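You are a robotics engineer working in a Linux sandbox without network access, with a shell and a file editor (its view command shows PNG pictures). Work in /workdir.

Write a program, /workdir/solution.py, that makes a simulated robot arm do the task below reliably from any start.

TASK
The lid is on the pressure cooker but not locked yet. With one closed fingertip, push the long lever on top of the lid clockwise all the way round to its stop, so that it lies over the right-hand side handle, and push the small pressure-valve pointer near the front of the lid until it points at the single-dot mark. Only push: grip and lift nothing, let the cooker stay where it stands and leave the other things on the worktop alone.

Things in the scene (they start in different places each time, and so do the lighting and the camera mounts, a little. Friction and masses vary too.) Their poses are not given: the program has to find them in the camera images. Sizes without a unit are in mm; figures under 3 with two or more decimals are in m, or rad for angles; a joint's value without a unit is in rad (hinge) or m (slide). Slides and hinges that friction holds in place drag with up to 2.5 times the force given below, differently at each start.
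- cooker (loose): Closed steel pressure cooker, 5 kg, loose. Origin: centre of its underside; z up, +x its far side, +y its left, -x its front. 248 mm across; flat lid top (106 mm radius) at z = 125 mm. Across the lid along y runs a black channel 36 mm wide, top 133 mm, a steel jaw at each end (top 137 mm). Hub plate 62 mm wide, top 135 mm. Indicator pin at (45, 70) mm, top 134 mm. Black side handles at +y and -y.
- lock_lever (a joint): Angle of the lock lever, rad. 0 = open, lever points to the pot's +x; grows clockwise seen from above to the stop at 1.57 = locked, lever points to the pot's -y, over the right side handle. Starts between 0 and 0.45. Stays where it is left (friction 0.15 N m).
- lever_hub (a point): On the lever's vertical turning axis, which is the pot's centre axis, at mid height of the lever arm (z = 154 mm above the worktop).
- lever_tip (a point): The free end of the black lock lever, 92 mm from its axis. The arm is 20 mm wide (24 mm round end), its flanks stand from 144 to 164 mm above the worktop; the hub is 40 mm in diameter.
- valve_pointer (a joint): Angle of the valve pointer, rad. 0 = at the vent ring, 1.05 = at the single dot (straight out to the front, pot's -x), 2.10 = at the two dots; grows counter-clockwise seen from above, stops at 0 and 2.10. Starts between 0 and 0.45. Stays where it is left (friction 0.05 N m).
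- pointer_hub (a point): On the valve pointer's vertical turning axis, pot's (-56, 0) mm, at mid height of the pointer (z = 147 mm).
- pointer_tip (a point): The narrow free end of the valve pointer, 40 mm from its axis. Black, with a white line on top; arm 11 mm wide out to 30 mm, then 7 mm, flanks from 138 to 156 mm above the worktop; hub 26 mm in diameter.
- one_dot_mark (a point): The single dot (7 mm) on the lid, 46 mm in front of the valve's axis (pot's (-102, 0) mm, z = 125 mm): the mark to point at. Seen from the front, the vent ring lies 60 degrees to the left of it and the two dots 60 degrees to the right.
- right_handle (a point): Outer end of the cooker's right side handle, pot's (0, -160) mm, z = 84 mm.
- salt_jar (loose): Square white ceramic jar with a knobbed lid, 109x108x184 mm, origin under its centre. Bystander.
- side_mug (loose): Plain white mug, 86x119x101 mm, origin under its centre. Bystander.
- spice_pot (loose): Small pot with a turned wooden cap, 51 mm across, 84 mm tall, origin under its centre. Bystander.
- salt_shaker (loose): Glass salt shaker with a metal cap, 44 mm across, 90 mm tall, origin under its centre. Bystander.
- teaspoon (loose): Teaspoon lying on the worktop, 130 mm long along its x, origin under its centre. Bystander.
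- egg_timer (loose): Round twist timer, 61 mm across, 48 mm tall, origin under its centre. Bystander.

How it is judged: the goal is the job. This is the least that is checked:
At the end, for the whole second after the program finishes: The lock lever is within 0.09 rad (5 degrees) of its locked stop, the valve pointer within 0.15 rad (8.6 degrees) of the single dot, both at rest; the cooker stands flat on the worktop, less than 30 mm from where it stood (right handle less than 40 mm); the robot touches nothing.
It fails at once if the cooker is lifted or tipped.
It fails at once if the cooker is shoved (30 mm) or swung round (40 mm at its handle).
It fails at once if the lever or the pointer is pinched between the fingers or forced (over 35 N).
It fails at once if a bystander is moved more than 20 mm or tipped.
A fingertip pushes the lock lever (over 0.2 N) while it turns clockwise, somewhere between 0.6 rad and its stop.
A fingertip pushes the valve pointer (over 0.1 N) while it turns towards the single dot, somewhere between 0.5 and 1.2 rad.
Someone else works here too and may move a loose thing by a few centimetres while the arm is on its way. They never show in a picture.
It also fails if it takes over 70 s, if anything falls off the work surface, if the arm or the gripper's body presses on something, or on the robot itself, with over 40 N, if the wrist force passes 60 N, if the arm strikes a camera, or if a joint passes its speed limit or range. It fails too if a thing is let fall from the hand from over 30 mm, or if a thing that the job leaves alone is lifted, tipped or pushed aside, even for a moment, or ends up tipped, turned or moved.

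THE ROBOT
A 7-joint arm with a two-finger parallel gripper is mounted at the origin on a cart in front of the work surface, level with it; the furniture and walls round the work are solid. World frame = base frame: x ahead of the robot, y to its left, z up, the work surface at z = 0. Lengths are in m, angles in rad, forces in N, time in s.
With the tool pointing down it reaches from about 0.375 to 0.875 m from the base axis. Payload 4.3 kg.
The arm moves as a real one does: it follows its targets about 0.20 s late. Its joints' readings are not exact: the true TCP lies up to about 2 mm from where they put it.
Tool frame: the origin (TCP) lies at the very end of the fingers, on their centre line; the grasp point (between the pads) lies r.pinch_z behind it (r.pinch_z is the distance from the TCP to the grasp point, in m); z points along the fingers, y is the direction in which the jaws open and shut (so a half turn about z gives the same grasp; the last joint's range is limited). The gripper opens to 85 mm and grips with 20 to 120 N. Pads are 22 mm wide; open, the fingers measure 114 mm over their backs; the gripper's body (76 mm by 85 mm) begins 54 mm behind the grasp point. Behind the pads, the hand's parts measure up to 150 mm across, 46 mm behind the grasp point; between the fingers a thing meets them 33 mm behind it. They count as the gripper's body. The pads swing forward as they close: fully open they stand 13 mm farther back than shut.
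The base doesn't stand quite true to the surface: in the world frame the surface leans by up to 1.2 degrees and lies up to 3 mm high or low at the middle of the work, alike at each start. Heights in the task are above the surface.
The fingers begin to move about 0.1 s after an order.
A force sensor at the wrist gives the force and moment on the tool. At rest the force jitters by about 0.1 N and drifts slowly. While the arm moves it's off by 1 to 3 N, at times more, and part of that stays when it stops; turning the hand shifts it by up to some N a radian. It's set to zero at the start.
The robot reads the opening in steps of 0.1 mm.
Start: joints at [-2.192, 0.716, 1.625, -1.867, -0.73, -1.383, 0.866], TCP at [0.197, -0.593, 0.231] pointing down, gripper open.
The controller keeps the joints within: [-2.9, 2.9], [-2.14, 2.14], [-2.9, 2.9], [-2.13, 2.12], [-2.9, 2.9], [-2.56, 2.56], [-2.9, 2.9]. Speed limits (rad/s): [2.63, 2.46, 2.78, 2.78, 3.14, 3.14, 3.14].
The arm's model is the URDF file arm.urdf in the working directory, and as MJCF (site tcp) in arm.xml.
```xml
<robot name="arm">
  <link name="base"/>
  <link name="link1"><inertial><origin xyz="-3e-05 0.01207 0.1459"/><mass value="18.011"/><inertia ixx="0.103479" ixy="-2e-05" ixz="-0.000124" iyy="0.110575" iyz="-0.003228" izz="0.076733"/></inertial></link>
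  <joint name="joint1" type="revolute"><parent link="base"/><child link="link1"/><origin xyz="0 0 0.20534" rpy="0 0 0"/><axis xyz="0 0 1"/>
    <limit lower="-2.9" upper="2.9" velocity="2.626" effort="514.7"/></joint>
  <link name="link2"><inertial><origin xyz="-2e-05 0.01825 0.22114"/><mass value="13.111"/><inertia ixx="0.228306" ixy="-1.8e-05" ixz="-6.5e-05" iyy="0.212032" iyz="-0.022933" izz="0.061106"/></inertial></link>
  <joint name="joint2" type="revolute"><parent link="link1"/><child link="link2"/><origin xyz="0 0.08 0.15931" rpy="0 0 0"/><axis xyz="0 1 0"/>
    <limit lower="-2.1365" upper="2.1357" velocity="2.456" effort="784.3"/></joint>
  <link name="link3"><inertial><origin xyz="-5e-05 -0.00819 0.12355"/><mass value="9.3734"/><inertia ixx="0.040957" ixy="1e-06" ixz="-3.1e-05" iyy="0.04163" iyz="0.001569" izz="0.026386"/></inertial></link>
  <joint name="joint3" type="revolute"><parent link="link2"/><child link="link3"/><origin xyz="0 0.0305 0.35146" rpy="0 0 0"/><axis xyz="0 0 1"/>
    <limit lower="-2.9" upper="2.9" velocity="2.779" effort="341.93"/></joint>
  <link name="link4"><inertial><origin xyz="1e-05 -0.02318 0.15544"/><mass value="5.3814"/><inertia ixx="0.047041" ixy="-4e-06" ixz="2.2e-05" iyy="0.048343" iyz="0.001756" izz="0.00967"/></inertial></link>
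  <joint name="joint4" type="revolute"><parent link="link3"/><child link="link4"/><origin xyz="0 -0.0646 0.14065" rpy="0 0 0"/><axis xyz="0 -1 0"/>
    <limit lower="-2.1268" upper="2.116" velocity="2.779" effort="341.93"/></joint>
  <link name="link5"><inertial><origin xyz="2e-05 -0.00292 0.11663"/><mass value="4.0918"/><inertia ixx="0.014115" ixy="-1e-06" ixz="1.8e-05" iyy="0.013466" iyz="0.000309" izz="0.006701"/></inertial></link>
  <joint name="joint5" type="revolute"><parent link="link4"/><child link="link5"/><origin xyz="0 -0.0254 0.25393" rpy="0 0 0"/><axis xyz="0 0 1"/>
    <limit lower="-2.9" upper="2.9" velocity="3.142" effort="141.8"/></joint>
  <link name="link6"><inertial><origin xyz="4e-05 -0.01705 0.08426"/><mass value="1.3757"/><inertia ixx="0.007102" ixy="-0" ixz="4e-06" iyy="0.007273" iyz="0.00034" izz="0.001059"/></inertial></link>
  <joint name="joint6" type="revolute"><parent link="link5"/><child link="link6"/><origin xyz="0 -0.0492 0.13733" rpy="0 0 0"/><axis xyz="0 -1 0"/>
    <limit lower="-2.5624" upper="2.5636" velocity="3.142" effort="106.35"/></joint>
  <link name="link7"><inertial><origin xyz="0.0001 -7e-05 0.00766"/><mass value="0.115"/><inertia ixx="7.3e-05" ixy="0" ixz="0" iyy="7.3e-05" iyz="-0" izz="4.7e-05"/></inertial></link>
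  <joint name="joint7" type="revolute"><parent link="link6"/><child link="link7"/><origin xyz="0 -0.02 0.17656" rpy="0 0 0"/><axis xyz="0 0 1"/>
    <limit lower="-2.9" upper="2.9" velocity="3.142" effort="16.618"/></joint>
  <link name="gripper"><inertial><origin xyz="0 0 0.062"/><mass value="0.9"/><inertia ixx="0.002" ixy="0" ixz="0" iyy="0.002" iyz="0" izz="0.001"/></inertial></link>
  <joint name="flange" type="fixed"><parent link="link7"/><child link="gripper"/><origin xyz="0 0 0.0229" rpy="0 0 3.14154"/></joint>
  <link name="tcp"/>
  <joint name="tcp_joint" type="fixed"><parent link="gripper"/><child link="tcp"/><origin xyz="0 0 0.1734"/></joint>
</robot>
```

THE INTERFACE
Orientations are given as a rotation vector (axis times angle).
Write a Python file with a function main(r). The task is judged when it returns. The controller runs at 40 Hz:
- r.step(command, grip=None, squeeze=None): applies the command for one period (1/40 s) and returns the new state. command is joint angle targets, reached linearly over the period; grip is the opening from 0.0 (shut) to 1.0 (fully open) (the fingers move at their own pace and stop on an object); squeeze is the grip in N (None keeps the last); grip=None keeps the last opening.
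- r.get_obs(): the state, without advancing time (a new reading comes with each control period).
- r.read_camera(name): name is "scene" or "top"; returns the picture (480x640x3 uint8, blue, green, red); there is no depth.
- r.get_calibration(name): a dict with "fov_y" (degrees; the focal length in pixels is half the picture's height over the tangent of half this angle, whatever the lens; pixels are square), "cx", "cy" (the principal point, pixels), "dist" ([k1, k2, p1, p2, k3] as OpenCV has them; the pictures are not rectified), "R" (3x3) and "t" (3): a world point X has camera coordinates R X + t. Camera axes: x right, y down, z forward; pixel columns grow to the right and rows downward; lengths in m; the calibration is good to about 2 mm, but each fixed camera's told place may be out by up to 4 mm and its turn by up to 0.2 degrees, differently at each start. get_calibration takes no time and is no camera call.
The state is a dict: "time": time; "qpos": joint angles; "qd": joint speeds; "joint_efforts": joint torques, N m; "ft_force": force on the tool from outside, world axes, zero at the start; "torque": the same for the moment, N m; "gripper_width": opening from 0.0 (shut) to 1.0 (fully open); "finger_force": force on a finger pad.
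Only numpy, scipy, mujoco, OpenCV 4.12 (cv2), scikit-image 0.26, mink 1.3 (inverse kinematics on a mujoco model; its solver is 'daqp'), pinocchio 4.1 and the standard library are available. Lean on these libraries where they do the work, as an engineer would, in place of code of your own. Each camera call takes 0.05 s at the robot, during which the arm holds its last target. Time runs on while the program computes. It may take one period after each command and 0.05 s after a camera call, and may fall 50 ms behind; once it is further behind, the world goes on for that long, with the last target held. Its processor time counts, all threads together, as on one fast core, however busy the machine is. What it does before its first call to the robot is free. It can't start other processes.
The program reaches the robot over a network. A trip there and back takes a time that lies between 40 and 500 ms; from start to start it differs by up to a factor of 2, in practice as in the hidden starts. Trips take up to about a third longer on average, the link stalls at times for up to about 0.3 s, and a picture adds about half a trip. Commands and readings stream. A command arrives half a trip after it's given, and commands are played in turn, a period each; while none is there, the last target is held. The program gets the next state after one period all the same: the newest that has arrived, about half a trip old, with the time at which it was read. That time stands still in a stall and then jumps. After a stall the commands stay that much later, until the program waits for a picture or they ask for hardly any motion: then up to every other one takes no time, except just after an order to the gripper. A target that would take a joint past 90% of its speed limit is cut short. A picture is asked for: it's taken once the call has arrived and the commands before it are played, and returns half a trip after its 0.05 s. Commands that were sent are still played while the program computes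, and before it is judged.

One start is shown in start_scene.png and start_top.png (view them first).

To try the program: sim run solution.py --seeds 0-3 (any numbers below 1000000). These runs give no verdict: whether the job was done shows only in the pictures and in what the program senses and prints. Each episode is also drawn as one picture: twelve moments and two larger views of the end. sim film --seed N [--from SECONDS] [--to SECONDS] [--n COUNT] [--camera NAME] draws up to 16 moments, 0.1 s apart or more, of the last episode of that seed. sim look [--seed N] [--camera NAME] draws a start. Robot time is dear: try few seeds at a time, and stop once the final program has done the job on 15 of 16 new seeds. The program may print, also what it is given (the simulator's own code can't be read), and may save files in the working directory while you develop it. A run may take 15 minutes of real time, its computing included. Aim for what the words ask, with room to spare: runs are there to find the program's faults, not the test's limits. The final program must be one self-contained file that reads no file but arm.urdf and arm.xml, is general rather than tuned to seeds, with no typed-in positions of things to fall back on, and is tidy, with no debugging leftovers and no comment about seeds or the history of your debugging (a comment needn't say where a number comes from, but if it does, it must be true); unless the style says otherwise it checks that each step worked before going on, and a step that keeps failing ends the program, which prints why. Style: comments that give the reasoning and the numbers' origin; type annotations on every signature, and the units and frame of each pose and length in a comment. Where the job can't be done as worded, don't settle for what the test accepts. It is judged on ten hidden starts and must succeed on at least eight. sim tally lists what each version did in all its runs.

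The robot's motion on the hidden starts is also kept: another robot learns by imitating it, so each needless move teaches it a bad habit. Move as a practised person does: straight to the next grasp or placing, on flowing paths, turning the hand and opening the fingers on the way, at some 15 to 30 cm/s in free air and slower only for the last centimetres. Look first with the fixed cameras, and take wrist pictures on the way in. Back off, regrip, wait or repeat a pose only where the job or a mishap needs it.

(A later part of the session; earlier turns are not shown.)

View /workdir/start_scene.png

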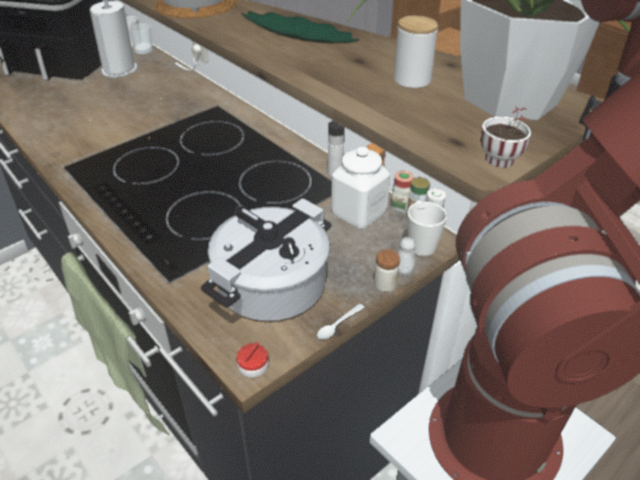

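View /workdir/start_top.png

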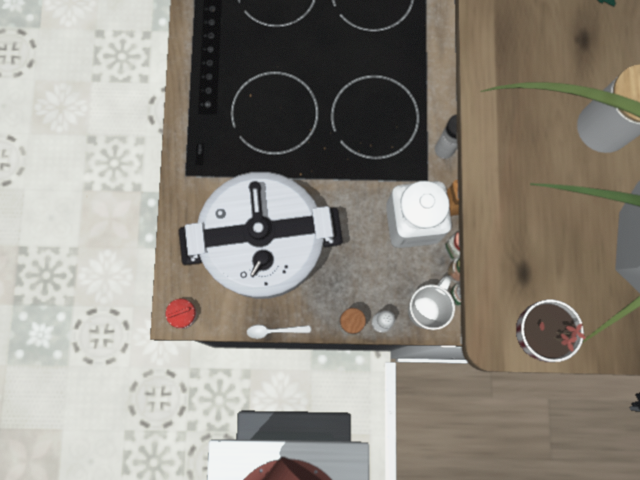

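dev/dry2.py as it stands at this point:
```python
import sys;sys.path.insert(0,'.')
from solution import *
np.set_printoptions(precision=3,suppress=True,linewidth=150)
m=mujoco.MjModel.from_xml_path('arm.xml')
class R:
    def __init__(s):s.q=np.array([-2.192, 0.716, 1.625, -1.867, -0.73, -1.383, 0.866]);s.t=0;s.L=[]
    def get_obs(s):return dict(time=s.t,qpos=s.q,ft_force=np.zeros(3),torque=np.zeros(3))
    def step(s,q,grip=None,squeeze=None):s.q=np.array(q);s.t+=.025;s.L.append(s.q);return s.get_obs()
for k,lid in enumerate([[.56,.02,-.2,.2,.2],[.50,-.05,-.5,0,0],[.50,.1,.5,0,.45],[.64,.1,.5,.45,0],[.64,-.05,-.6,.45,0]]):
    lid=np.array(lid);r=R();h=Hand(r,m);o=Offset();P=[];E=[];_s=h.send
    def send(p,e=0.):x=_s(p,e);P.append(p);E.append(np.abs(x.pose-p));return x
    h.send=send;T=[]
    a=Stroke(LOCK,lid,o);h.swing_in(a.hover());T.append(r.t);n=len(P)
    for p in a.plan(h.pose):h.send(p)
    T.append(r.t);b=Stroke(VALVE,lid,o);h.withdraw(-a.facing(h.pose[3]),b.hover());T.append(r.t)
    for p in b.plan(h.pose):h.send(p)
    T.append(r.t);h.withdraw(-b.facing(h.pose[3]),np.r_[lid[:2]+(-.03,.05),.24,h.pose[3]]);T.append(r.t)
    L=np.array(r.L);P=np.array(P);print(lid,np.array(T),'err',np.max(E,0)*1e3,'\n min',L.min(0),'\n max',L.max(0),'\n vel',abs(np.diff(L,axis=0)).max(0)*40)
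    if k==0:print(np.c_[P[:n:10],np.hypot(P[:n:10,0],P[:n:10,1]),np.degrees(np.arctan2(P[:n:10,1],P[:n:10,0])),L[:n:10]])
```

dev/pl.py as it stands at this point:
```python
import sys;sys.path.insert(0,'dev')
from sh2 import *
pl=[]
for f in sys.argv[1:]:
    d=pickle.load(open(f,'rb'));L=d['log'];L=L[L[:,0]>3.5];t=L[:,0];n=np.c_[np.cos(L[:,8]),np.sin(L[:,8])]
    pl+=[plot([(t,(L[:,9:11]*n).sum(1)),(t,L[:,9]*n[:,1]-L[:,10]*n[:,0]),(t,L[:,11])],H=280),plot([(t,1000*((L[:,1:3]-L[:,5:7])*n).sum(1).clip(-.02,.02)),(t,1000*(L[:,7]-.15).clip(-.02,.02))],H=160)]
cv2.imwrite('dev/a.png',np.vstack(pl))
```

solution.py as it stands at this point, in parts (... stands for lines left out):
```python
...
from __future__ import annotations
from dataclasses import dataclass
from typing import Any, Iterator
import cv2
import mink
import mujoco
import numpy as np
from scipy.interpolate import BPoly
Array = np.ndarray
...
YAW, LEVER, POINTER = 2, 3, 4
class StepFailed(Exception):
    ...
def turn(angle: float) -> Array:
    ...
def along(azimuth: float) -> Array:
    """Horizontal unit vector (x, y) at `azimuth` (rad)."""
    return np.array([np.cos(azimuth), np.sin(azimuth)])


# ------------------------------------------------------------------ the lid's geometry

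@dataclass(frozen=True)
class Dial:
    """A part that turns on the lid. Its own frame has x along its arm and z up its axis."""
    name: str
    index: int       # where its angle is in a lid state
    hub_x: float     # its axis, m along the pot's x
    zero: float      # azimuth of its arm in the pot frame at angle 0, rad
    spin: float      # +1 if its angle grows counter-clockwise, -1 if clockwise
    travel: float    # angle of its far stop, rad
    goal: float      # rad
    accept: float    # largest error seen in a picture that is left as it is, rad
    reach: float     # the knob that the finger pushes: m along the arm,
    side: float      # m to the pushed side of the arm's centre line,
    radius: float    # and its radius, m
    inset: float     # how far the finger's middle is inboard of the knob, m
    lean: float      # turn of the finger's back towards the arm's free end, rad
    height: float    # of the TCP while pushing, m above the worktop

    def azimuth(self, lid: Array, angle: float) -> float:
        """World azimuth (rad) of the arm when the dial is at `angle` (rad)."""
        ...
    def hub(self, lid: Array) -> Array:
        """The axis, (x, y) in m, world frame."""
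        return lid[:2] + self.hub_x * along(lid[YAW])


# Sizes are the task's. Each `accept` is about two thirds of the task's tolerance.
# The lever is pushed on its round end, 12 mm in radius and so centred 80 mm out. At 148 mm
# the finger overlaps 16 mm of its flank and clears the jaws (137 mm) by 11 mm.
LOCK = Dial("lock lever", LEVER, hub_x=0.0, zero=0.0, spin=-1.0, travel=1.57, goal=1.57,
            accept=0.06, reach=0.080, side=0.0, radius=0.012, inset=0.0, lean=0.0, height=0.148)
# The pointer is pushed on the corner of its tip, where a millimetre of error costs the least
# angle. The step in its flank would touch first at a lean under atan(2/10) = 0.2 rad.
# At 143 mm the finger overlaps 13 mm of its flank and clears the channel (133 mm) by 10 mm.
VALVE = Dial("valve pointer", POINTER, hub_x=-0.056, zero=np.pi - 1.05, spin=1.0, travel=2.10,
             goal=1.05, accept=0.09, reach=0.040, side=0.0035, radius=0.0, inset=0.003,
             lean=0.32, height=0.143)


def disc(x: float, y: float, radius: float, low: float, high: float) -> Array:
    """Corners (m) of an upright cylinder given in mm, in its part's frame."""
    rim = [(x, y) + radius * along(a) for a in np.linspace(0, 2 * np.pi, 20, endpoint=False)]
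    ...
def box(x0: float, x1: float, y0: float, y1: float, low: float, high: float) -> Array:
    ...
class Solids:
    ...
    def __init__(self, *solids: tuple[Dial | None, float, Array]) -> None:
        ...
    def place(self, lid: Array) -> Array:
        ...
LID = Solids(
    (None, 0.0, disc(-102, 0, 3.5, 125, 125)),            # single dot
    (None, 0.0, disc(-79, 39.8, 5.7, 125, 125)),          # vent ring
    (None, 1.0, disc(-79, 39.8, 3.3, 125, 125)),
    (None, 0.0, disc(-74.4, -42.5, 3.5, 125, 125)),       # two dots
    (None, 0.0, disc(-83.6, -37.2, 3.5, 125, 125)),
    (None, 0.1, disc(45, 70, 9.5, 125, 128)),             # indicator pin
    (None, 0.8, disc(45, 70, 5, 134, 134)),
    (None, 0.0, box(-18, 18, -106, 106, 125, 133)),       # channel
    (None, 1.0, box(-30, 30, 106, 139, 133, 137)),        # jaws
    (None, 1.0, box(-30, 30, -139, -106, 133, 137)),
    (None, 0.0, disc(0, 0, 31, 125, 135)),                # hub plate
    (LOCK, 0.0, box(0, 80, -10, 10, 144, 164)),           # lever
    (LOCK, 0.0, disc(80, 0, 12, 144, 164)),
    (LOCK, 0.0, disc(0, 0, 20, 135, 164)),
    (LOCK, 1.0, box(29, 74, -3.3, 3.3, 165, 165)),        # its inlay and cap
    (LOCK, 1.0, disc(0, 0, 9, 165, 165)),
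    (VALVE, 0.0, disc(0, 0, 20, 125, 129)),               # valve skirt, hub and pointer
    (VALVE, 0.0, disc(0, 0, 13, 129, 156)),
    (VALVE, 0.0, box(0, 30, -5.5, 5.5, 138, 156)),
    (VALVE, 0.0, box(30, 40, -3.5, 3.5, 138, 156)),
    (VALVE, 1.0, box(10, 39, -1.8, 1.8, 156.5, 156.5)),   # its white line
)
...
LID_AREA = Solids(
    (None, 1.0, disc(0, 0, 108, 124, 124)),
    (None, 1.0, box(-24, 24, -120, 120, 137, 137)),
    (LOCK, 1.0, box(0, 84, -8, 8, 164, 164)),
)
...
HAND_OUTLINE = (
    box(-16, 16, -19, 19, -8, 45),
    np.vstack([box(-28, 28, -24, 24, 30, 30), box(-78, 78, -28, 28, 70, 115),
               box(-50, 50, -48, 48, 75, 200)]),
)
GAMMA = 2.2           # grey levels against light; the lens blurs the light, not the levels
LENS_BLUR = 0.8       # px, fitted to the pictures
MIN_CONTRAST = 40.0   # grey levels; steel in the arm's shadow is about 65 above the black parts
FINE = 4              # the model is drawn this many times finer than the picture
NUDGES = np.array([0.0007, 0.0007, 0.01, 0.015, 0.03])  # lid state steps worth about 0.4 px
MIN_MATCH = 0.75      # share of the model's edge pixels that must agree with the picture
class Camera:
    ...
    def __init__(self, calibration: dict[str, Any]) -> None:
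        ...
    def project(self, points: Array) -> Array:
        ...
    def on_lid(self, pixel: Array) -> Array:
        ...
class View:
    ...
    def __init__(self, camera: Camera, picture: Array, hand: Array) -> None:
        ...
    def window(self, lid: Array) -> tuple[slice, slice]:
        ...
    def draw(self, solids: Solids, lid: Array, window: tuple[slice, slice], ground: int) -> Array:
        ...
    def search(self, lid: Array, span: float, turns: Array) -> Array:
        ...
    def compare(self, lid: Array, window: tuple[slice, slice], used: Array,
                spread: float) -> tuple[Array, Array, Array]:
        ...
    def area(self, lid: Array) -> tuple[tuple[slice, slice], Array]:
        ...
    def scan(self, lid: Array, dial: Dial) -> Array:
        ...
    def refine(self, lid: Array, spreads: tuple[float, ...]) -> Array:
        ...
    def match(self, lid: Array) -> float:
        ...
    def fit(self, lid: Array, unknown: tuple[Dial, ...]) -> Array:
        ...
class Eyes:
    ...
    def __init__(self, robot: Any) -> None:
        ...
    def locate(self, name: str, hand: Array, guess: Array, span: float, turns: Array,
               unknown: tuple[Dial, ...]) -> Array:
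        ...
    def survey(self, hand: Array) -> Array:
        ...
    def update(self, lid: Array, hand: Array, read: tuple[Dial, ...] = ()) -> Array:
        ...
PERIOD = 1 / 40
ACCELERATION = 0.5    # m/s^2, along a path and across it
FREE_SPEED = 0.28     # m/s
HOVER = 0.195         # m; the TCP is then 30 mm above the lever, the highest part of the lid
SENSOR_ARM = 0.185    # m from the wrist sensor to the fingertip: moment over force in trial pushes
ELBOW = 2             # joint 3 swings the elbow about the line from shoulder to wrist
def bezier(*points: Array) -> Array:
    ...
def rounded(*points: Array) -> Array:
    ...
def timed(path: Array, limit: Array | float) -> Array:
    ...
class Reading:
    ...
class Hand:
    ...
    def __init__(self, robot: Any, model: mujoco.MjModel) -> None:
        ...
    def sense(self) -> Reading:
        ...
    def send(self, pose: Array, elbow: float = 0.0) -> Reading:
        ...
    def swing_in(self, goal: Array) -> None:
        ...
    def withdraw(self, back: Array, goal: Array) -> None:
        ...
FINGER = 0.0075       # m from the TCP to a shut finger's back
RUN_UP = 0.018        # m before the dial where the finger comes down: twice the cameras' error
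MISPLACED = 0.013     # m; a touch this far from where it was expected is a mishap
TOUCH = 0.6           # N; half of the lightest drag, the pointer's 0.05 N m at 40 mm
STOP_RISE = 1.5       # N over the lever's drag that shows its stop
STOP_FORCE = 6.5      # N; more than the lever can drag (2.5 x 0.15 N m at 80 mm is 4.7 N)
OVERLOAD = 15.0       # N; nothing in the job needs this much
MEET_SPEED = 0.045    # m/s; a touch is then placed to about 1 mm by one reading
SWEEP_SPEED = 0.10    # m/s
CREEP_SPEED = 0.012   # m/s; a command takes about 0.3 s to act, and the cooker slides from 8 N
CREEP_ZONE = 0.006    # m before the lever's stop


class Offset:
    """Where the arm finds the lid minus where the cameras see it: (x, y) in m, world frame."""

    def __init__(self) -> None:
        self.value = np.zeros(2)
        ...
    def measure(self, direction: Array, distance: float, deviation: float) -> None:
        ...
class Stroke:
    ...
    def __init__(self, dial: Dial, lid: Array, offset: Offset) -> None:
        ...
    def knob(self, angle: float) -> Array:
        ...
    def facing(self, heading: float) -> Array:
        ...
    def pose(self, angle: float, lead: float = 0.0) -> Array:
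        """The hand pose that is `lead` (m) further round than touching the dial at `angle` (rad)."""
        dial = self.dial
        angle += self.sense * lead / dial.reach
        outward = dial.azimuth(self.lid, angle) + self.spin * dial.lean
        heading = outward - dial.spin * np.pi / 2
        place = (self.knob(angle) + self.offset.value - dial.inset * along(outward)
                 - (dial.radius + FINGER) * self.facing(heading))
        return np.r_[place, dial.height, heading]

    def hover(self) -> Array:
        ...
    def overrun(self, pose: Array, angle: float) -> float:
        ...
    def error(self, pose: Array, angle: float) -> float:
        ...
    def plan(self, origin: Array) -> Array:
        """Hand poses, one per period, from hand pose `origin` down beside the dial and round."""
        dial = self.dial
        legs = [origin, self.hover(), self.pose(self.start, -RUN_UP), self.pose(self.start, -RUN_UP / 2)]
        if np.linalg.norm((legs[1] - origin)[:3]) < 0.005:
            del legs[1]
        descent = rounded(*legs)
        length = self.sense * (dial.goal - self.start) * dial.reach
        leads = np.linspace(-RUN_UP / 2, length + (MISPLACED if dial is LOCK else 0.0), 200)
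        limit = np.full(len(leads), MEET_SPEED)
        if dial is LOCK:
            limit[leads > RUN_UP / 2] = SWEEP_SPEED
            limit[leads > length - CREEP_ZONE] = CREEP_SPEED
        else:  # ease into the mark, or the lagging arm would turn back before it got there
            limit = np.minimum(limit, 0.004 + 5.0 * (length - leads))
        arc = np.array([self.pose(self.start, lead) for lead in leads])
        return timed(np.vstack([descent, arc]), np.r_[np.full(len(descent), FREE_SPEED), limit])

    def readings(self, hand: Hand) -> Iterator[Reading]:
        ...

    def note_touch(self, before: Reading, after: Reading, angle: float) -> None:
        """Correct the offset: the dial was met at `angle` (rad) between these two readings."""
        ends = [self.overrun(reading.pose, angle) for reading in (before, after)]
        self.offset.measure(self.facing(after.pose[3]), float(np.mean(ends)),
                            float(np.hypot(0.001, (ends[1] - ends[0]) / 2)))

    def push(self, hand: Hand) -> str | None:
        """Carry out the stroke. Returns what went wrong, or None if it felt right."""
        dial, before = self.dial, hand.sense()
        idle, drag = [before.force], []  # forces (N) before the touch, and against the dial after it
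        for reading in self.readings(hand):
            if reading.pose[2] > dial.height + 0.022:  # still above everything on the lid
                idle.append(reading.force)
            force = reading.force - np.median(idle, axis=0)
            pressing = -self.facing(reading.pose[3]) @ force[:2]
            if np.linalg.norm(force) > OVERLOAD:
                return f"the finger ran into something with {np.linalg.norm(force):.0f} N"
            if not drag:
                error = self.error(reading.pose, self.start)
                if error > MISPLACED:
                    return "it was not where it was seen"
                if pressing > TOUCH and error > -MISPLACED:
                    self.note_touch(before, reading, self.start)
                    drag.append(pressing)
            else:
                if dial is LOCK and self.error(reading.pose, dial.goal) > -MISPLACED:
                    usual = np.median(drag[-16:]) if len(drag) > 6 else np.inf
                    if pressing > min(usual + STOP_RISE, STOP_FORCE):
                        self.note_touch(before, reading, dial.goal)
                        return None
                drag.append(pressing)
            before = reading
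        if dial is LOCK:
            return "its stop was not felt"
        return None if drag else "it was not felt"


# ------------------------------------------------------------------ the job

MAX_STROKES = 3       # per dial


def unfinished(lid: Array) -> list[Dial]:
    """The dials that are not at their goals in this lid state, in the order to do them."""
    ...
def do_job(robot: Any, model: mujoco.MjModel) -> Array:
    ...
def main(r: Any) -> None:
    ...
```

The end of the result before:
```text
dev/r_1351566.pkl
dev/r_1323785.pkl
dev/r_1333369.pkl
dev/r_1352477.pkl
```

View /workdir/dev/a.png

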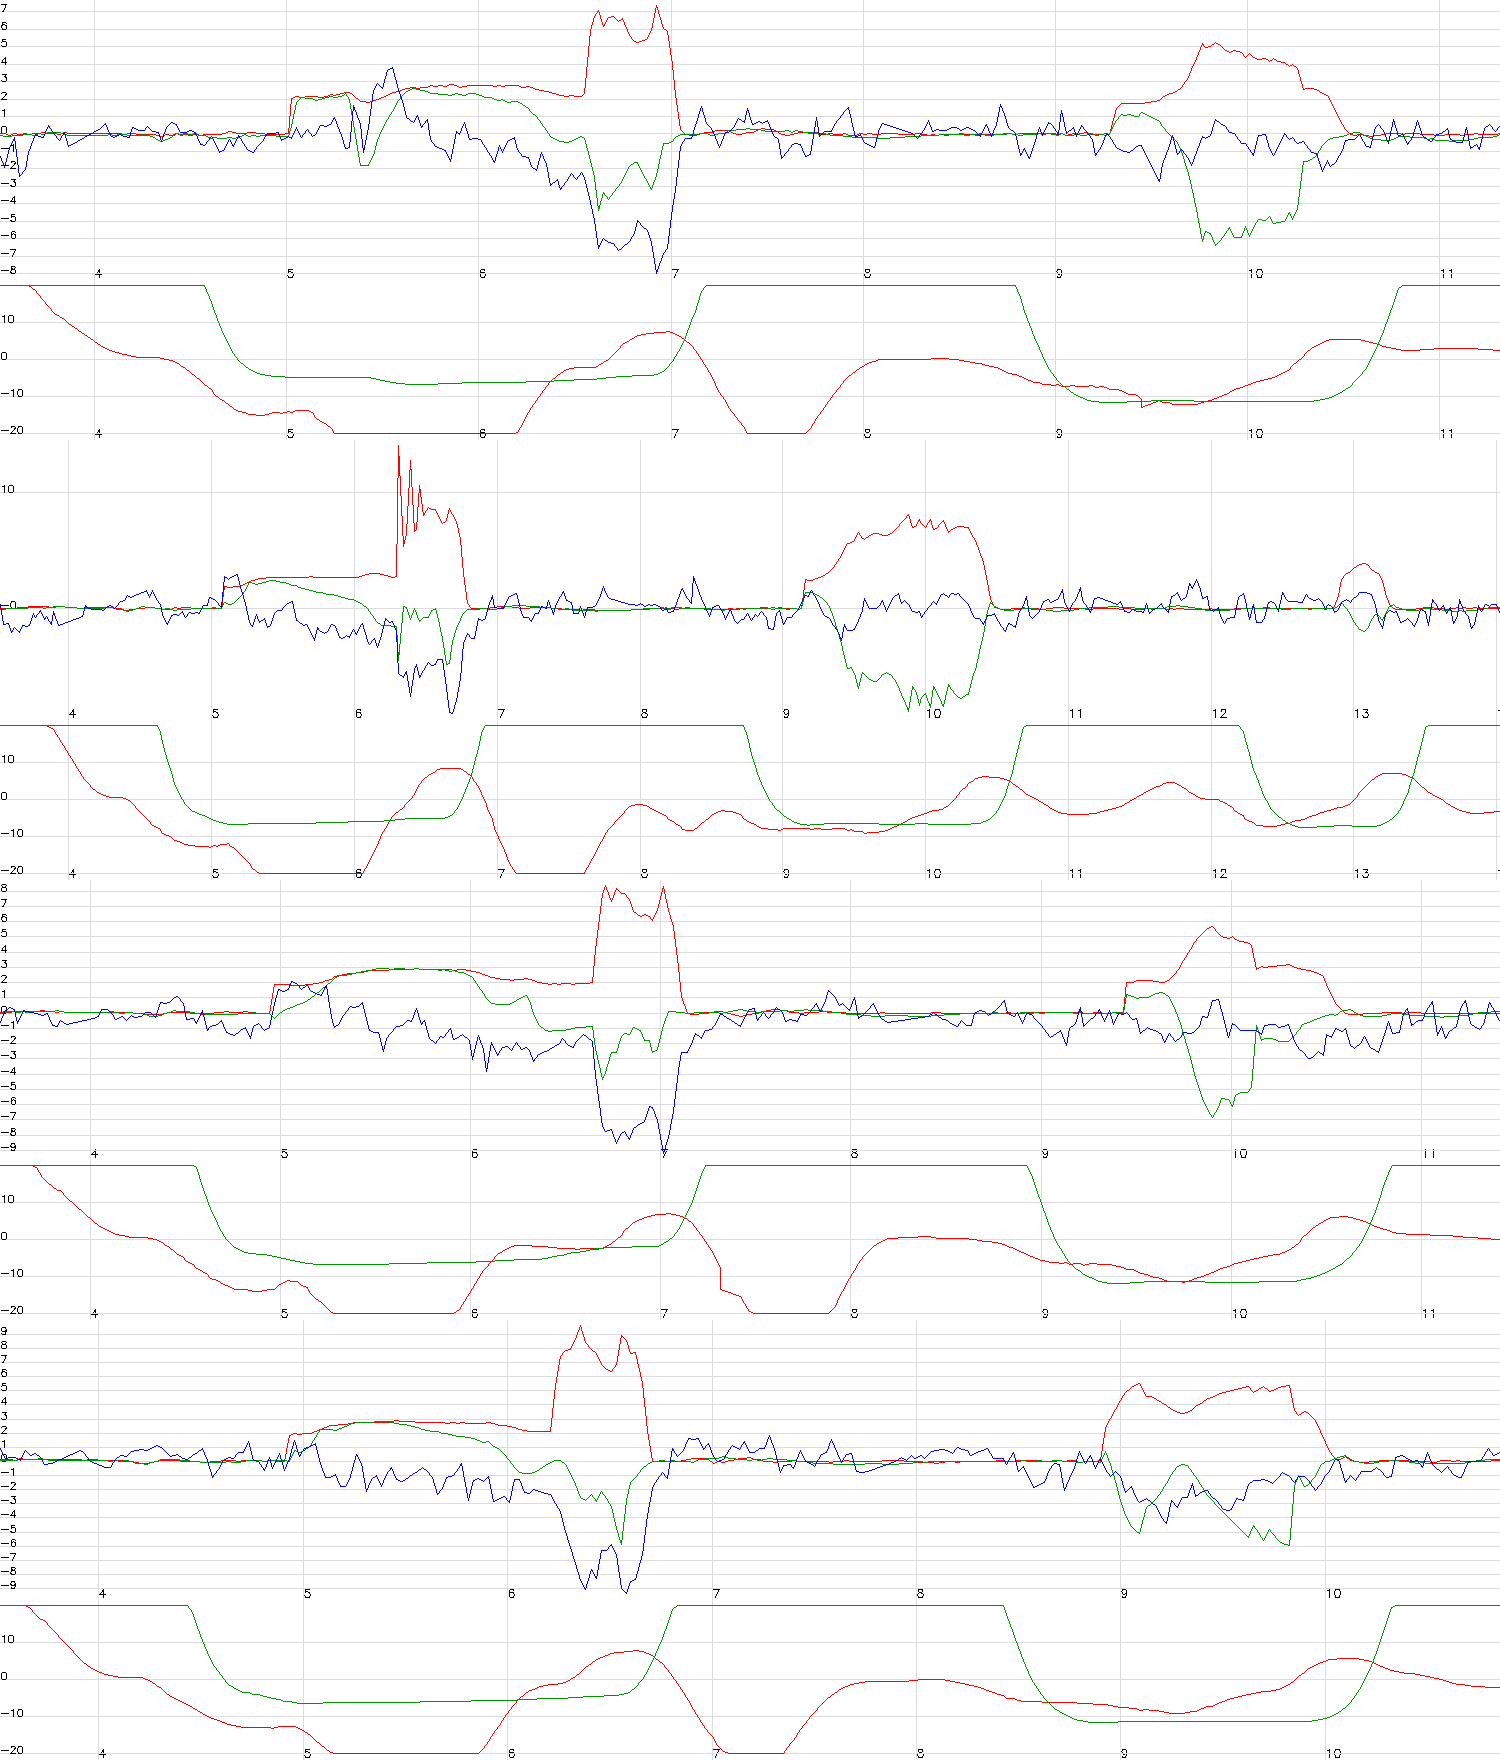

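```bash
cd /workdir; python - <<'E'
import pickle,numpy as np
np.set_printoptions(precision=1,suppress=True,linewidth=170)
L=pickle.load(open('dev/r_1323785.pkl','rb'))['log']
k=(L[:,0]>4.2)&(L[:,0]<10.6)
print(np.c_[L[k,0]*10,L[k,1:9]*1e3,L[k,9:12]][::4])
E
```

```text
[[  42.3  641.8   30.   182.3 1636.1  641.2   29.3  195.8 1633.3   -0.1   -0.     0.2]
 [  43.3  641.8   30.1  168.7 1636.6  640.9   29.6  193.6 1634.4   -0.4   -0.1    0.1]
 [  44.2  642.    29.1  156.1 1623.7  644.3   30.2  189.2 1635.    -0.     0.     0.5]
 [  45.2  642.9   25.8  149.4 1582.   645.6   30.5  177.9 1635.3    0.    -0.1    0.1]
 [  46.2  644.1   20.8  148.  1520.3  642.2   30.   162.8 1625.3   -0.2   -0.1   -0.5]
 [  47.2  644.8   16.4  148.  1465.3  640.1   29.5  151.5 1596.8   -0.3    0.1   -0.7]
 [  48.2  645.3   11.9  148.  1410.6  640.7   26.9  146.8 1551.7   -0.1    0.1   -1.1]
 [  49.3  645.5    7.4  148.  1356.   641.2   22.1  145.4 1494.7   -0.1   -0.     0. ]
 [  50.2  645.5    2.9  148.  1300.7  641.5   17.8  145.3 1444.9    0.7    2.    -0.2]
 [  51.3  645.2   -2.3  148.  1207.6  641.9   12.9  145.2 1386.     2.4    1.7   -0.1]
 [  52.3  643.6  -10.8  148.  1086.2  641.9    8.5  145.1 1324.9    2.6    1.7    0.6]
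 [  53.2  640.6  -19.7  148.   964.8  642.1    3.9  145.1 1248.1    2.6    1.6   -0.8]
 [  54.2  636.5  -28.4  148.   843.3  642.5   -2.8  145.1 1144.6   -0.9    2.4    0.4]
 [  55.2  631.3  -36.8  148.   721.9  641.4  -11.1  144.2 1030.2    1.9    1.4    3.6]
 [  56.2  625.1  -44.5  148.   600.4  638.   -19.9  143.4  911.2    3.5    0.6    0.9]
 [  57.3  618.   -51.5  148.   479.   632.7  -29.3  143.3  780.3    3.6    0.2    0.8]
 [  58.2  610.1  -57.6  148.   357.5  627.5  -36.7  143.6  669.2    3.6   -0.1   -0.9]
 [  59.2  601.5  -62.7  148.   236.1  621.1  -44.1  143.7  547.7    3.5   -0.5    0.6]
 [  60.3  592.4  -66.7  148.   114.6  613.   -51.2  143.8  416.     3.4   -0.8   -0.8]
 [  61.2  584.2  -69.2  148.    11.   605.5  -56.4  143.9  304.5    3.2   -1.1   -1. ]
 [  62.2  580.7  -70.   148.   -33.7  596.7  -61.   144.   184.4    2.9   -1.2   -1.3]
 [  63.2  579.5  -70.3  148.   -48.3  588.1  -64.3  144.1   82.6    2.5   -0.4   -1.1]
 [  64.2  578.3  -70.5  148.   -62.8  582.   -66.   144.3   17.5    2.2    0.5   -3.2]
 [  65.3  577.1  -70.7  148.   -77.4  579.3  -66.7  144.6  -22.     2.2    0.1   -2.2]
 [  66.2  577.1  -70.8  148.3  -84.7  578.9  -67.2  144.8  -44.3    7.3    4.1   -6.6]
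 [  67.2  580.7  -71.1  151.6  -84.7  578.3  -68.   145.3  -62.7    6.6    2.6   -6.7]
 [  68.2  583.8  -71.4  161.   -84.7  577.6  -68.4  145.6  -73.1    5.3    1.3   -5. ]
 [  69.2  584.5  -71.5  175.7  -84.7  577.5  -68.5  146.   -77.7    7.6    1.8   -8. ]
 [  70.2  584.   -70.5  188.1  -79.9  577.4  -68.7  150.8  -79.6    2.3    0.    -3.2]
 [  71.2  581.8  -66.5  195.4  -59.3  579.2  -69.2  162.9  -80.9   -0.1    0.     0.5]
 [  72.3  577.7  -59.2  199.   -21.6  583.6  -69.5  180.5  -80.6    0.2    0.    -0.2]
 [  73.2  571.1  -47.4  199.1   39.3  584.2  -69.3  191.9  -68.5    0.    -0.2    0.4]
 [  74.2  562.1  -31.2  198.4  122.6  583.4  -65.4  199.6  -39.7    0.1   -0.3    0.6]
 [  75.3  550.7  -10.6  197.6  228.5  576.7  -54.   201.3   17.2    0.3   -0.1   -0.1]
 [  76.3  538.5   11.4  196.8  341.9  566.   -39.1  200.    91.9    0.    -0.1   -0.6]
 [  77.2  528.6   29.2  196.1  433.7  556.7  -22.1  199.   178.     0.1   -0.1   -1.2]
 [  78.3  521.1   42.7  195.6  503.   544.3    0.2  198.6  289.    -0.     0.1    0.1]
 [  79.2  516.1   51.7  195.2  549.8  534.4   18.   198.4  376.4   -0.1    0.1    1.5]
 [  80.3  513.7   56.   195.   571.9  525.2   34.9  198.1  460.8   -0.1    0.2   -0.7]
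 [  82.6  513.    57.2  194.7  577.9  515.3   53.5  196.7  555.8   -0.1    0.1    0. ]
 [  83.6  513.    57.2  191.1  577.5  514.    55.4  195.8  567.8   -0.1    0.1    0.1]
 [  84.6  513.1   57.1  182.3  576.6  513.9   55.7  195.2  571.6   -0.1   -0.     0.3]
 [  85.7  513.2   56.9  168.6  575.2  514.8   55.9  193.5  572.9   -0.1    0.     0.2]
 [  86.7  512.8   56.7  154.4  585.8  515.2   56.3  186.6  573.6   -0.1    0.1   -0.2]
 [  87.6  510.1   56.4  145.8  652.8  514.5   56.4  175.2  574.1    0.     0.     0.4]
 [  88.7  505.5   56.   143.   765.   512.3   56.2  159.3  592.3   -0.     0.    -1.4]
 [  89.7  501.1   55.2  143.   874.1  509.1   55.7  147.7  645.7    0.    -0.     0.7]
 [  90.6  496.8   53.8  143.   983.4  505.2   55.2  142.1  723.7   -0.1    0.     0. ]
 [  91.6  492.8   51.9  143.  1092.7  500.6   54.5  139.3  823.2   -0.     0.1    0.2]
 [  92.7  488.9   49.5  143.  1202.   496.1   53.5  138.4  938.1   -0.     0.1    0. ]
 [  93.6  485.3   46.8  143.  1311.3  492.6   52.8  138.5 1038.5    1.8    1.    -1. ]
 [  94.5  482.1   43.7  143.  1420.6  489.2   52.1  138.8 1140.4    1.8    1.1   -0.7]
 [  95.6  479.2   40.3  143.  1529.9  485.1   50.5  138.9 1260.     1.     1.8   -1.7]
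 [  96.6  476.8   36.8  143.  1630.7  481.8   48.2  138.9 1344.6   -0.4    2.8   -0.9]
 [  97.7  475.5   34.5  143.  1695.6  478.9   45.6  138.8 1441.1   -5.5    5.9   -0.2]
 [  98.6  474.8   33.   143.  1735.4  476.2   42.8  138.7 1529.5   -5.9    5.3    0.6]
 [  99.7  474.4   32.1  143.  1760.   473.7   39.5  138.6 1620.6   -6.2    4.4   -0.6]
 [ 100.6  474.1   31.5  143.  1774.7  472.3   37.2  138.7 1678.7   -5.3    3.7   -0.1]
 [ 101.6  474.    31.5  143.1 1779.3  471.5   35.5  138.7 1723.5   -5.6    3.4   -0.8]
 [ 102.6  473.4   34.5  145.2 1779.3  471.1   34.5  138.7 1753.    -4.9    2.9   -0.6]
 [ 103.6  472.7   38.   153.1 1779.3  471.5   33.8  139.  1769.9   -1.7    2.2   -1.1]
 [ 104.6  472.4   39.2  166.8 1779.3  472.2   33.6  140.4 1775.4   -0.4    1.2   -1.6]
 [ 105.6  472.5   39.2  183.2 1779.3  472.8   33.8  144.  1775.7    0.1   -0.    -0.3]]
```

```bash
cd /workdir; python - <<'E'
s=open('solution.py').read()
def rep(a,b):
    global s
    assert s.count(a)==1,a
    s=s.replace(a,b)
rep("""    inset: float     # how far the finger's middle is inboard of the knob, m
""","""    slide: float     # how far the finger slides outwards along the knob, m per rad turned
""")
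rep("inset=0.0, lean=0.0, height=0.148)","slide=0.0, lean=0.0, height=0.149)")
rep("""At 148 mm
# the finger overlaps 16 mm of its flank and clears the jaws (137 mm) by 11 mm.""","""At 149 mm
# the finger overlaps 15 mm of its flank and clears the jaws (137 mm) by 12 mm.""")
rep("""# At 143 mm the finger overlaps 13 mm of its flank and clears the channel (133 mm) by 10 mm.""",
"""# A leaning finger that slid inwards would wedge on its own friction, so it slides outwards.
# At 144 mm the finger overlaps 12 mm of its flank and clears the channel (133 mm) by 11 mm.""")
rep("""inset=0.003,
             lean=0.32, height=0.143)""","""slide=0.007,
             lean=0.30, height=0.144)""")
rep("""        place = (self.knob(angle) + self.offset.value - dial.inset * along(outward)
""","""        inboard = dial.slide * min(self.sense * (dial.goal - angle), 1.0)  # centred at the goal
        place = (self.knob(angle) + self.offset.value - inboard * along(outward)
""")
a=s.index("        leads = np.linspace(-RUN_UP / 2");b=s.index("        arc = np.array([self.pose")
s=s[:a]+'''        # The path runs on past the goal at a creep: `push` ends it by what the arm senses.
        leads = np.linspace(-RUN_UP / 2, length + dial.doubt * 2, 200)
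        limit = np.minimum(np.where(leads < RUN_UP / 2, MEET_SPEED, dial.speed),
                           CREEP_SPEED + np.maximum(length - dial.doubt - leads, 0.0) / EASING)
'''+s[b:]
rep("np.full(len(descent), FREE_SPEED), limit]","np.full(len(descent), DESCENT_SPEED), limit]")
rep("""SWEEP_SPEED = 0.10    # m/s
""","""DESCENT_SPEED = 0.10  # m/s; from a faster descent the arm sinks some 4 mm too deep
""")
rep("""CREEP_ZONE = 0.006    # m before the lever's stop
""","""EASING = 0.2          # s; time constant of the slowing down to a creep
COAST = 0.15          # s; once told to turn back, the arm goes on as if for this long
""")
rep("""    height: float    # of the TCP while pushing, m above the worktop
""","""    height: float    # of the TCP while pushing, m above the worktop
    speed: float     # of the push, m/s
    doubt: float     # how far the goal may be from where it is expected, m
""")
rep("lean=0.0, height=0.149)","lean=0.0, height=0.149,\n            speed=0.10, doubt=0.008)")
rep("lean=0.30, height=0.144)","lean=0.30, height=0.144, speed=0.045, doubt=0.003)")
a=s.index("            if np.linalg.norm(force) > OVERLOAD");b=s.index("# ------------------------------------------------------------------ the job")
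s=s[:a]+'''            if drag and self.arrived(before, reading, pressing, drag):
                return None
            if np.linalg.norm(force) > OVERLOAD:
                return f"the finger ran into something with {np.linalg.norm(force):.0f} N"
            error = self.error(reading.pose, self.start)
            if drag:
                drag.append(pressing)
            elif error > MISPLACED:
                return "it was not where it was seen"
            elif error > -MISPLACED and pressing > TOUCH:
                self.note_touch(before, reading, self.start)
                drag.append(pressing)
            before = reading
        return "its goal was not reached" if drag else "it was not felt"


'''+s[b:]
rep('''    def push(self, hand''','''    def arrived(self, before: Reading, now: Reading, pressing: float, drag: list[float]) -> bool:
        """Whether to turn back. `pressing` is the force on the dial now and `drag` its history (N)."""
        goal = self.dial.goal
        error = self.error(now.pose, goal)
        if self.dial is not LOCK:
            # The arm can stick 3 mm short of a target, so the measured place decides.
            speed = self.facing(now.pose[3]) @ (now.pose - before.pose)[:2] / (now.time - before.time)
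            return bool(error + COAST * speed >= 0)
        usual = np.median(drag[-16:]) if len(drag) > 6 else np.inf
        if error < -MISPLACED or pressing < min(usual + STOP_RISE, STOP_FORCE):
            return False
        self.note_touch(before, now, goal)
        return True

    def push(self, hand''')
open('solution.py','w').write(s)
t=open('dev/tail.py').read()
t=t.replace("    _main(r)\n","""    _p=Stroke.push;S=[];_w=Hand.withdraw
    def push(s,h):
        S.append(s);return _p(s,h)
    def wd(h,b,g):
        n=len(log);_w(h,b,g);s=S[-1];print('   furthest %.1f'%(1e3*max(s.error(l[5:9],s.dial.goal) for l in log[n:] if l[7]<.157)))
    Stroke.push=push;Hand.withdraw=wd
    _ei=Eyes.__init__;EY=[]
    def ei(s,r):_ei(s,r);EY.append(s)
    Eyes.__init__=ei
    _main(r)
    if REVERSE:
        import dataclasses
        h=H[0];lid=EY[0].update(S[-1].lid,h.pose,(LOCK,VALVE));s=Stroke(dataclasses.replace(VALVE,goal=.8),lid,S[-1].offset);print('  reverse',s.push(h))
        h.withdraw(-s.facing(h.pose[3]),np.r_[lid[:2]+(-.03,.05),.24,h.pose[3]]);EY[0].update(lid,h.pose,(LOCK,VALVE))
""").replace("import pickle\n","import pickle\nREVERSE=False\n")
open('dev/tail.py','w').write(t)
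E
python dev/dry2.py | grep err; rm dev/r_*; cat solution.py dev/tail.py | sed 's/^REVERSE=False/REVERSE=True/' > dev/inst.py; sim run dev/inst.py --seeds 4-7;python dev/pl.py dev/r_*.pkl
```

View /workdir/dev/a.png

```text
[ 0.56  0.02 -0.2   0.2   0.2 ] [ 3.575  8.025  9.5   12.275 13.475] err [0. 0. 0. 0.] 
[ 0.5  -0.05 -0.5   0.    0.  ] [ 3.25   7.85   9.3   12.25  13.375] err [0.938 0.011 0.327 0.   ] 
[0.5  0.1  0.5  0.   0.45] [ 3.725  8.325  9.825 12.375 13.775] err [1.148 0.165 0.42  0.001] 
[0.64 0.1  0.5  0.45 0.  ] [ 4.     8.225  9.675 12.625 14.025] err [0. 0. 0. 0.] 
[ 0.64 -0.05 -0.6   0.45  0.  ] [ 3.525  7.75   9.2   12.15  13.25 ] err [0. 0. 0. 0.] 
seed 4: stopped at 12.97 s: the program stopped with an error, or used up its computing time (12.97 s, 0.06 s of it while the program computed)
  peaks (forces smoothed over 0.04 s; joint_speed as a share of its limit): {'wrist_N': 9.92, 'joint_speed': 0.61}
  printed:
    Traceback (most recent call last):
      File "/workdir/dev/inst.py", line 709, in main
        _main(r)
        ~~~~~^^^
      File "/workdir/dev/inst.py", line 671, in main
        lid = do_job(r, model)
      File "/workdir/dev/inst.py", line 662, in do_job
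        hand.withdraw(back, np.r_[lid[:2] + (-0.03, 0.05), 0.24, hand.pose[3]])
        ~~~~~~~~~~~~~^^^^^^^^^^^^^^^^^^^^^^^^^^^^^^^^^^^^^^^^^^^^^^^^^^^^^^^^^^
      File "/workdir/dev/inst.py", line 704, in wd
        n=len(log);_w(h,b,g);s=S[-1];print('   furthest %.1f'%(1e3*max(s.error(l[5:9],s.dial.goal) for l in log[n:] if l[7]<.157)))
                                                                   ~~~^^^^^^^^^^^^^^^^^^^^^^^^^^^^^^^^^^^^^^^^^^^^^^^^^^^^^^^^^^^
    ValueError: max() iterable argument is empty
      look t=0.2 [ 0.5665 -0.0051  0.3002  0.4177  0.1127] match 0.95
      look t=0.3 [ 0.5724 -0.0056  0.3136  0.4444  0.0952] match 0.90
      look t=4.2 [ 0.5722 -0.005   0.3153  0.47    0.1046] match 0.87
      touch t=5.3 az -95 raw -5.1 innov -5.1 dev 1.2 -> [0.4 4.7]
      touch t=6.9 az -159 raw -7.3 innov -5.2 dev 1.0 -> [5.7 4.4]
       furthest 1.9
      look t=8.5 [ 0.5718 -0.0067  0.2984  1.5667  0.093 ] match 0.90
      touch t=9.7 az -107 raw -6.1 innov -0.2 dev 1.1 -> [5.7 4.5]
       furthest 2.1
      look t=12.4 [ 0.5717 -0.0062  0.3041  1.5762  1.1949] match 0.87
    Pushing the valve pointer: it was not where it was seen.
seed 5: stopped at 13.11 s: the program stopped with an error, or used up its computing time (13.11 s, 0.07 s of it while the program computed)
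  peaks (forces smoothed over 0.04 s; joint_speed as a share of its limit): {'wrist_N': 7.43, 'joint_speed': 0.6}
  printed:
    Traceback (most recent call last):
      File "/workdir/dev/inst.py", line 709, in main
        _main(r)
        ~~~~~^^^
      File "/workdir/dev/inst.py", line 671, in main
        lid = do_job(r, model)
      File "/workdir/dev/inst.py", line 662, in do_job
        hand.withdraw(back, np.r_[lid[:2] + (-0.03, 0.05), 0.24, hand.pose[3]])
        ~~~~~~~~~~~~~^^^^^^^^^^^^^^^^^^^^^^^^^^^^^^^^^^^^^^^^^^^^^^^^^^^^^^^^^^
      File "/workdir/dev/inst.py", line 704, in wd
        n=len(log);_w(h,b,g);s=S[-1];print('   furthest %.1f'%(1e3*max(s.error(l[5:9],s.dial.goal) for l in log[n:] if l[7]<.157)))
                                                                   ~~~^^^^^^^^^^^^^^^^^^^^^^^^^^^^^^^^^^^^^^^^^^^^^^^^^^^^^^^^^^^
    ValueError: max() iterable argument is empty
      look t=0.2 [ 0.5699  0.0781 -0.1727  0.016   0.1649] match 0.96
      look t=0.3 [ 0.5752  0.0799 -0.1636  0.0556  0.1985] match 0.89
      look t=4.2 [ 0.5752  0.0801 -0.1624  0.0638  0.2013] match 0.90
      touch t=5.3 az -100 raw -4.3 innov -4.3 dev 1.1 -> [0.7 3.9]
      touch t=7.2 az 173 raw -4.7 innov -4.5 dev 1.0 -> [4.9 3.2]
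       furthest 2.0
      look t=8.9 [ 0.5751  0.0793 -0.1733  1.5847  0.2128] match 0.87
      touch t=10.1 az -133 raw -3.4 innov 2.3 dev 1.1 -> [4.2 2.1]
       furthest 1.2
      look t=12.5 [ 0.5742  0.0798 -0.1732  1.5767  1.1432] match 0.86
    Pushing the valve pointer: it was not where it was seen.
seed 6: stopped at 13.45 s: the program stopped with an error, or used up its computing time (13.45 s, 0.07 s of it while the program computed)
  peaks (forces smoothed over 0.04 s; joint_speed as a share of its limit): {'wrist_N': 8.46, 'joint_speed': 0.61}
  printed:
    Traceback (most recent call last):
      File "/workdir/dev/inst.py", line 709, in main
        _main(r)
        ~~~~~^^^
      File "/workdir/dev/inst.py", line 671, in main
        lid = do_job(r, model)
      File "/workdir/dev/inst.py", line 662, in do_job
        hand.withdraw(back, np.r_[lid[:2] + (-0.03, 0.05), 0.24, hand.pose[3]])
        ~~~~~~~~~~~~~^^^^^^^^^^^^^^^^^^^^^^^^^^^^^^^^^^^^^^^^^^^^^^^^^^^^^^^^^^
      File "/workdir/dev/inst.py", line 704, in wd
        n=len(log);_w(h,b,g);s=S[-1];print('   furthest %.1f'%(1e3*max(s.error(l[5:9],s.dial.goal) for l in log[n:] if l[7]<.157)))
                                                                   ~~~^^^^^^^^^^^^^^^^^^^^^^^^^^^^^^^^^^^^^^^^^^^^^^^^^^^^^^^^^^^
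    ValueError: max() iterable argument is empty
      look t=0.2 [ 0.5729  0.0045 -0.0762  0.0862  0.1522] match 0.95
      look t=0.3 [ 0.5783  0.0052 -0.0708  0.1285  0.1626] match 0.93
      look t=4.2 [ 0.5784  0.0051 -0.0757  0.1289  0.1769] match 0.90
      touch t=5.3 az -98 raw -5.4 innov -5.4 dev 1.3 -> [0.7 4.9]
      touch t=7.4 az 176 raw -2.0 innov -1.6 dev 1.0 -> [2.2 4.7]
       furthest 1.9
      look t=9.0 [ 0.5781  0.0045 -0.0786  1.5887  0.1579] match 0.89
      touch t=10.2 az -130 raw -4.2 innov 0.8 dev 1.1 -> [2.  4.2]
       furthest 0.9
      look t=12.9 [ 0.5774  0.0047 -0.0804  1.5772  1.1752] match 0.88
    Pushing the valve pointer: it was not where it was seen.
seed 7: stopped at 13.18 s: the program stopped with an error, or used up its computing time (13.18 s, 0.06 s of it while the program computed)
  peaks (forces smoothed over 0.04 s; joint_speed as a share of its limit): {'wrist_N': 7.84, 'joint_speed': 0.61}
  printed:
    Traceback (most recent call last):
      File "/workdir/dev/inst.py", line 709, in main
        _main(r)
        ~~~~~^^^
      File "/workdir/dev/inst.py", line 671, in main
        lid = do_job(r, model)
      File "/workdir/dev/inst.py", line 662, in do_job
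        hand.withdraw(back, np.r_[lid[:2] + (-0.03, 0.05), 0.24, hand.pose[3]])
        ~~~~~~~~~~~~~^^^^^^^^^^^^^^^^^^^^^^^^^^^^^^^^^^^^^^^^^^^^^^^^^^^^^^^^^^
      File "/workdir/dev/inst.py", line 704, in wd
        n=len(log);_w(h,b,g);s=S[-1];print('   furthest %.1f'%(1e3*max(s.error(l[5:9],s.dial.goal) for l in log[n:] if l[7]<.157)))
                                                                   ~~~^^^^^^^^^^^^^^^^^^^^^^^^^^^^^^^^^^^^^^^^^^^^^^^^^^^^^^^^^^^
    ValueError: max() iterable argument is empty
      look t=0.1 [0.5384 0.0306 0.379  0.0916 0.307 ] match 0.94
      look t=0.3 [0.5319 0.033  0.3824 0.1481 0.2842] match 0.86
      look t=4.0 [0.5314 0.0334 0.384  0.1639 0.2883] match 0.85
      touch t=5.2 az -75 raw -2.2 innov -2.2 dev 1.2 -> [-0.5  1.9]
      touch t=7.0 az -155 raw -4.8 innov -4.5 dev 1.0 -> [3.6 3.1]
       furthest 2.3
      look t=8.6 [0.5311 0.0312 0.3557 1.5619 0.2923] match 0.87
      touch t=9.9 az -92 raw -4.1 innov -0.9 dev 1.1 -> [3.5 3.6]
       furthest 1.5
      look t=12.6 [0.5312 0.0319 0.3715 1.5827 1.1897] match 0.85
    Pushing the valve pointer: it was not where it was seen.
seed 4 drawn, picture: /workdir/pics/film_14_4.png
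seed 5 drawn, picture: /workdir/pics/film_14_5.png
seed 6 drawn, picture: /workdir/pics/film_14_6.png
seed 7 drawn, picture: /workdir/pics/film_14_7.png
4 run
Traceback (most recent call last):
  File "/workdir/dev/pl.py", line 5, in <module>
    d=pickle.load(open(f,'rb'));L=d['log'];L=L[L[:,0]>3.5];t=L[:,0];n=np.c_[np.cos(L[:,8]),np.sin(L[:,8])]
                  ~~~~^^^^^^^^
FileNotFoundError: [Errno 2] No such file or directory: 'dev/r_*.pkl'
```

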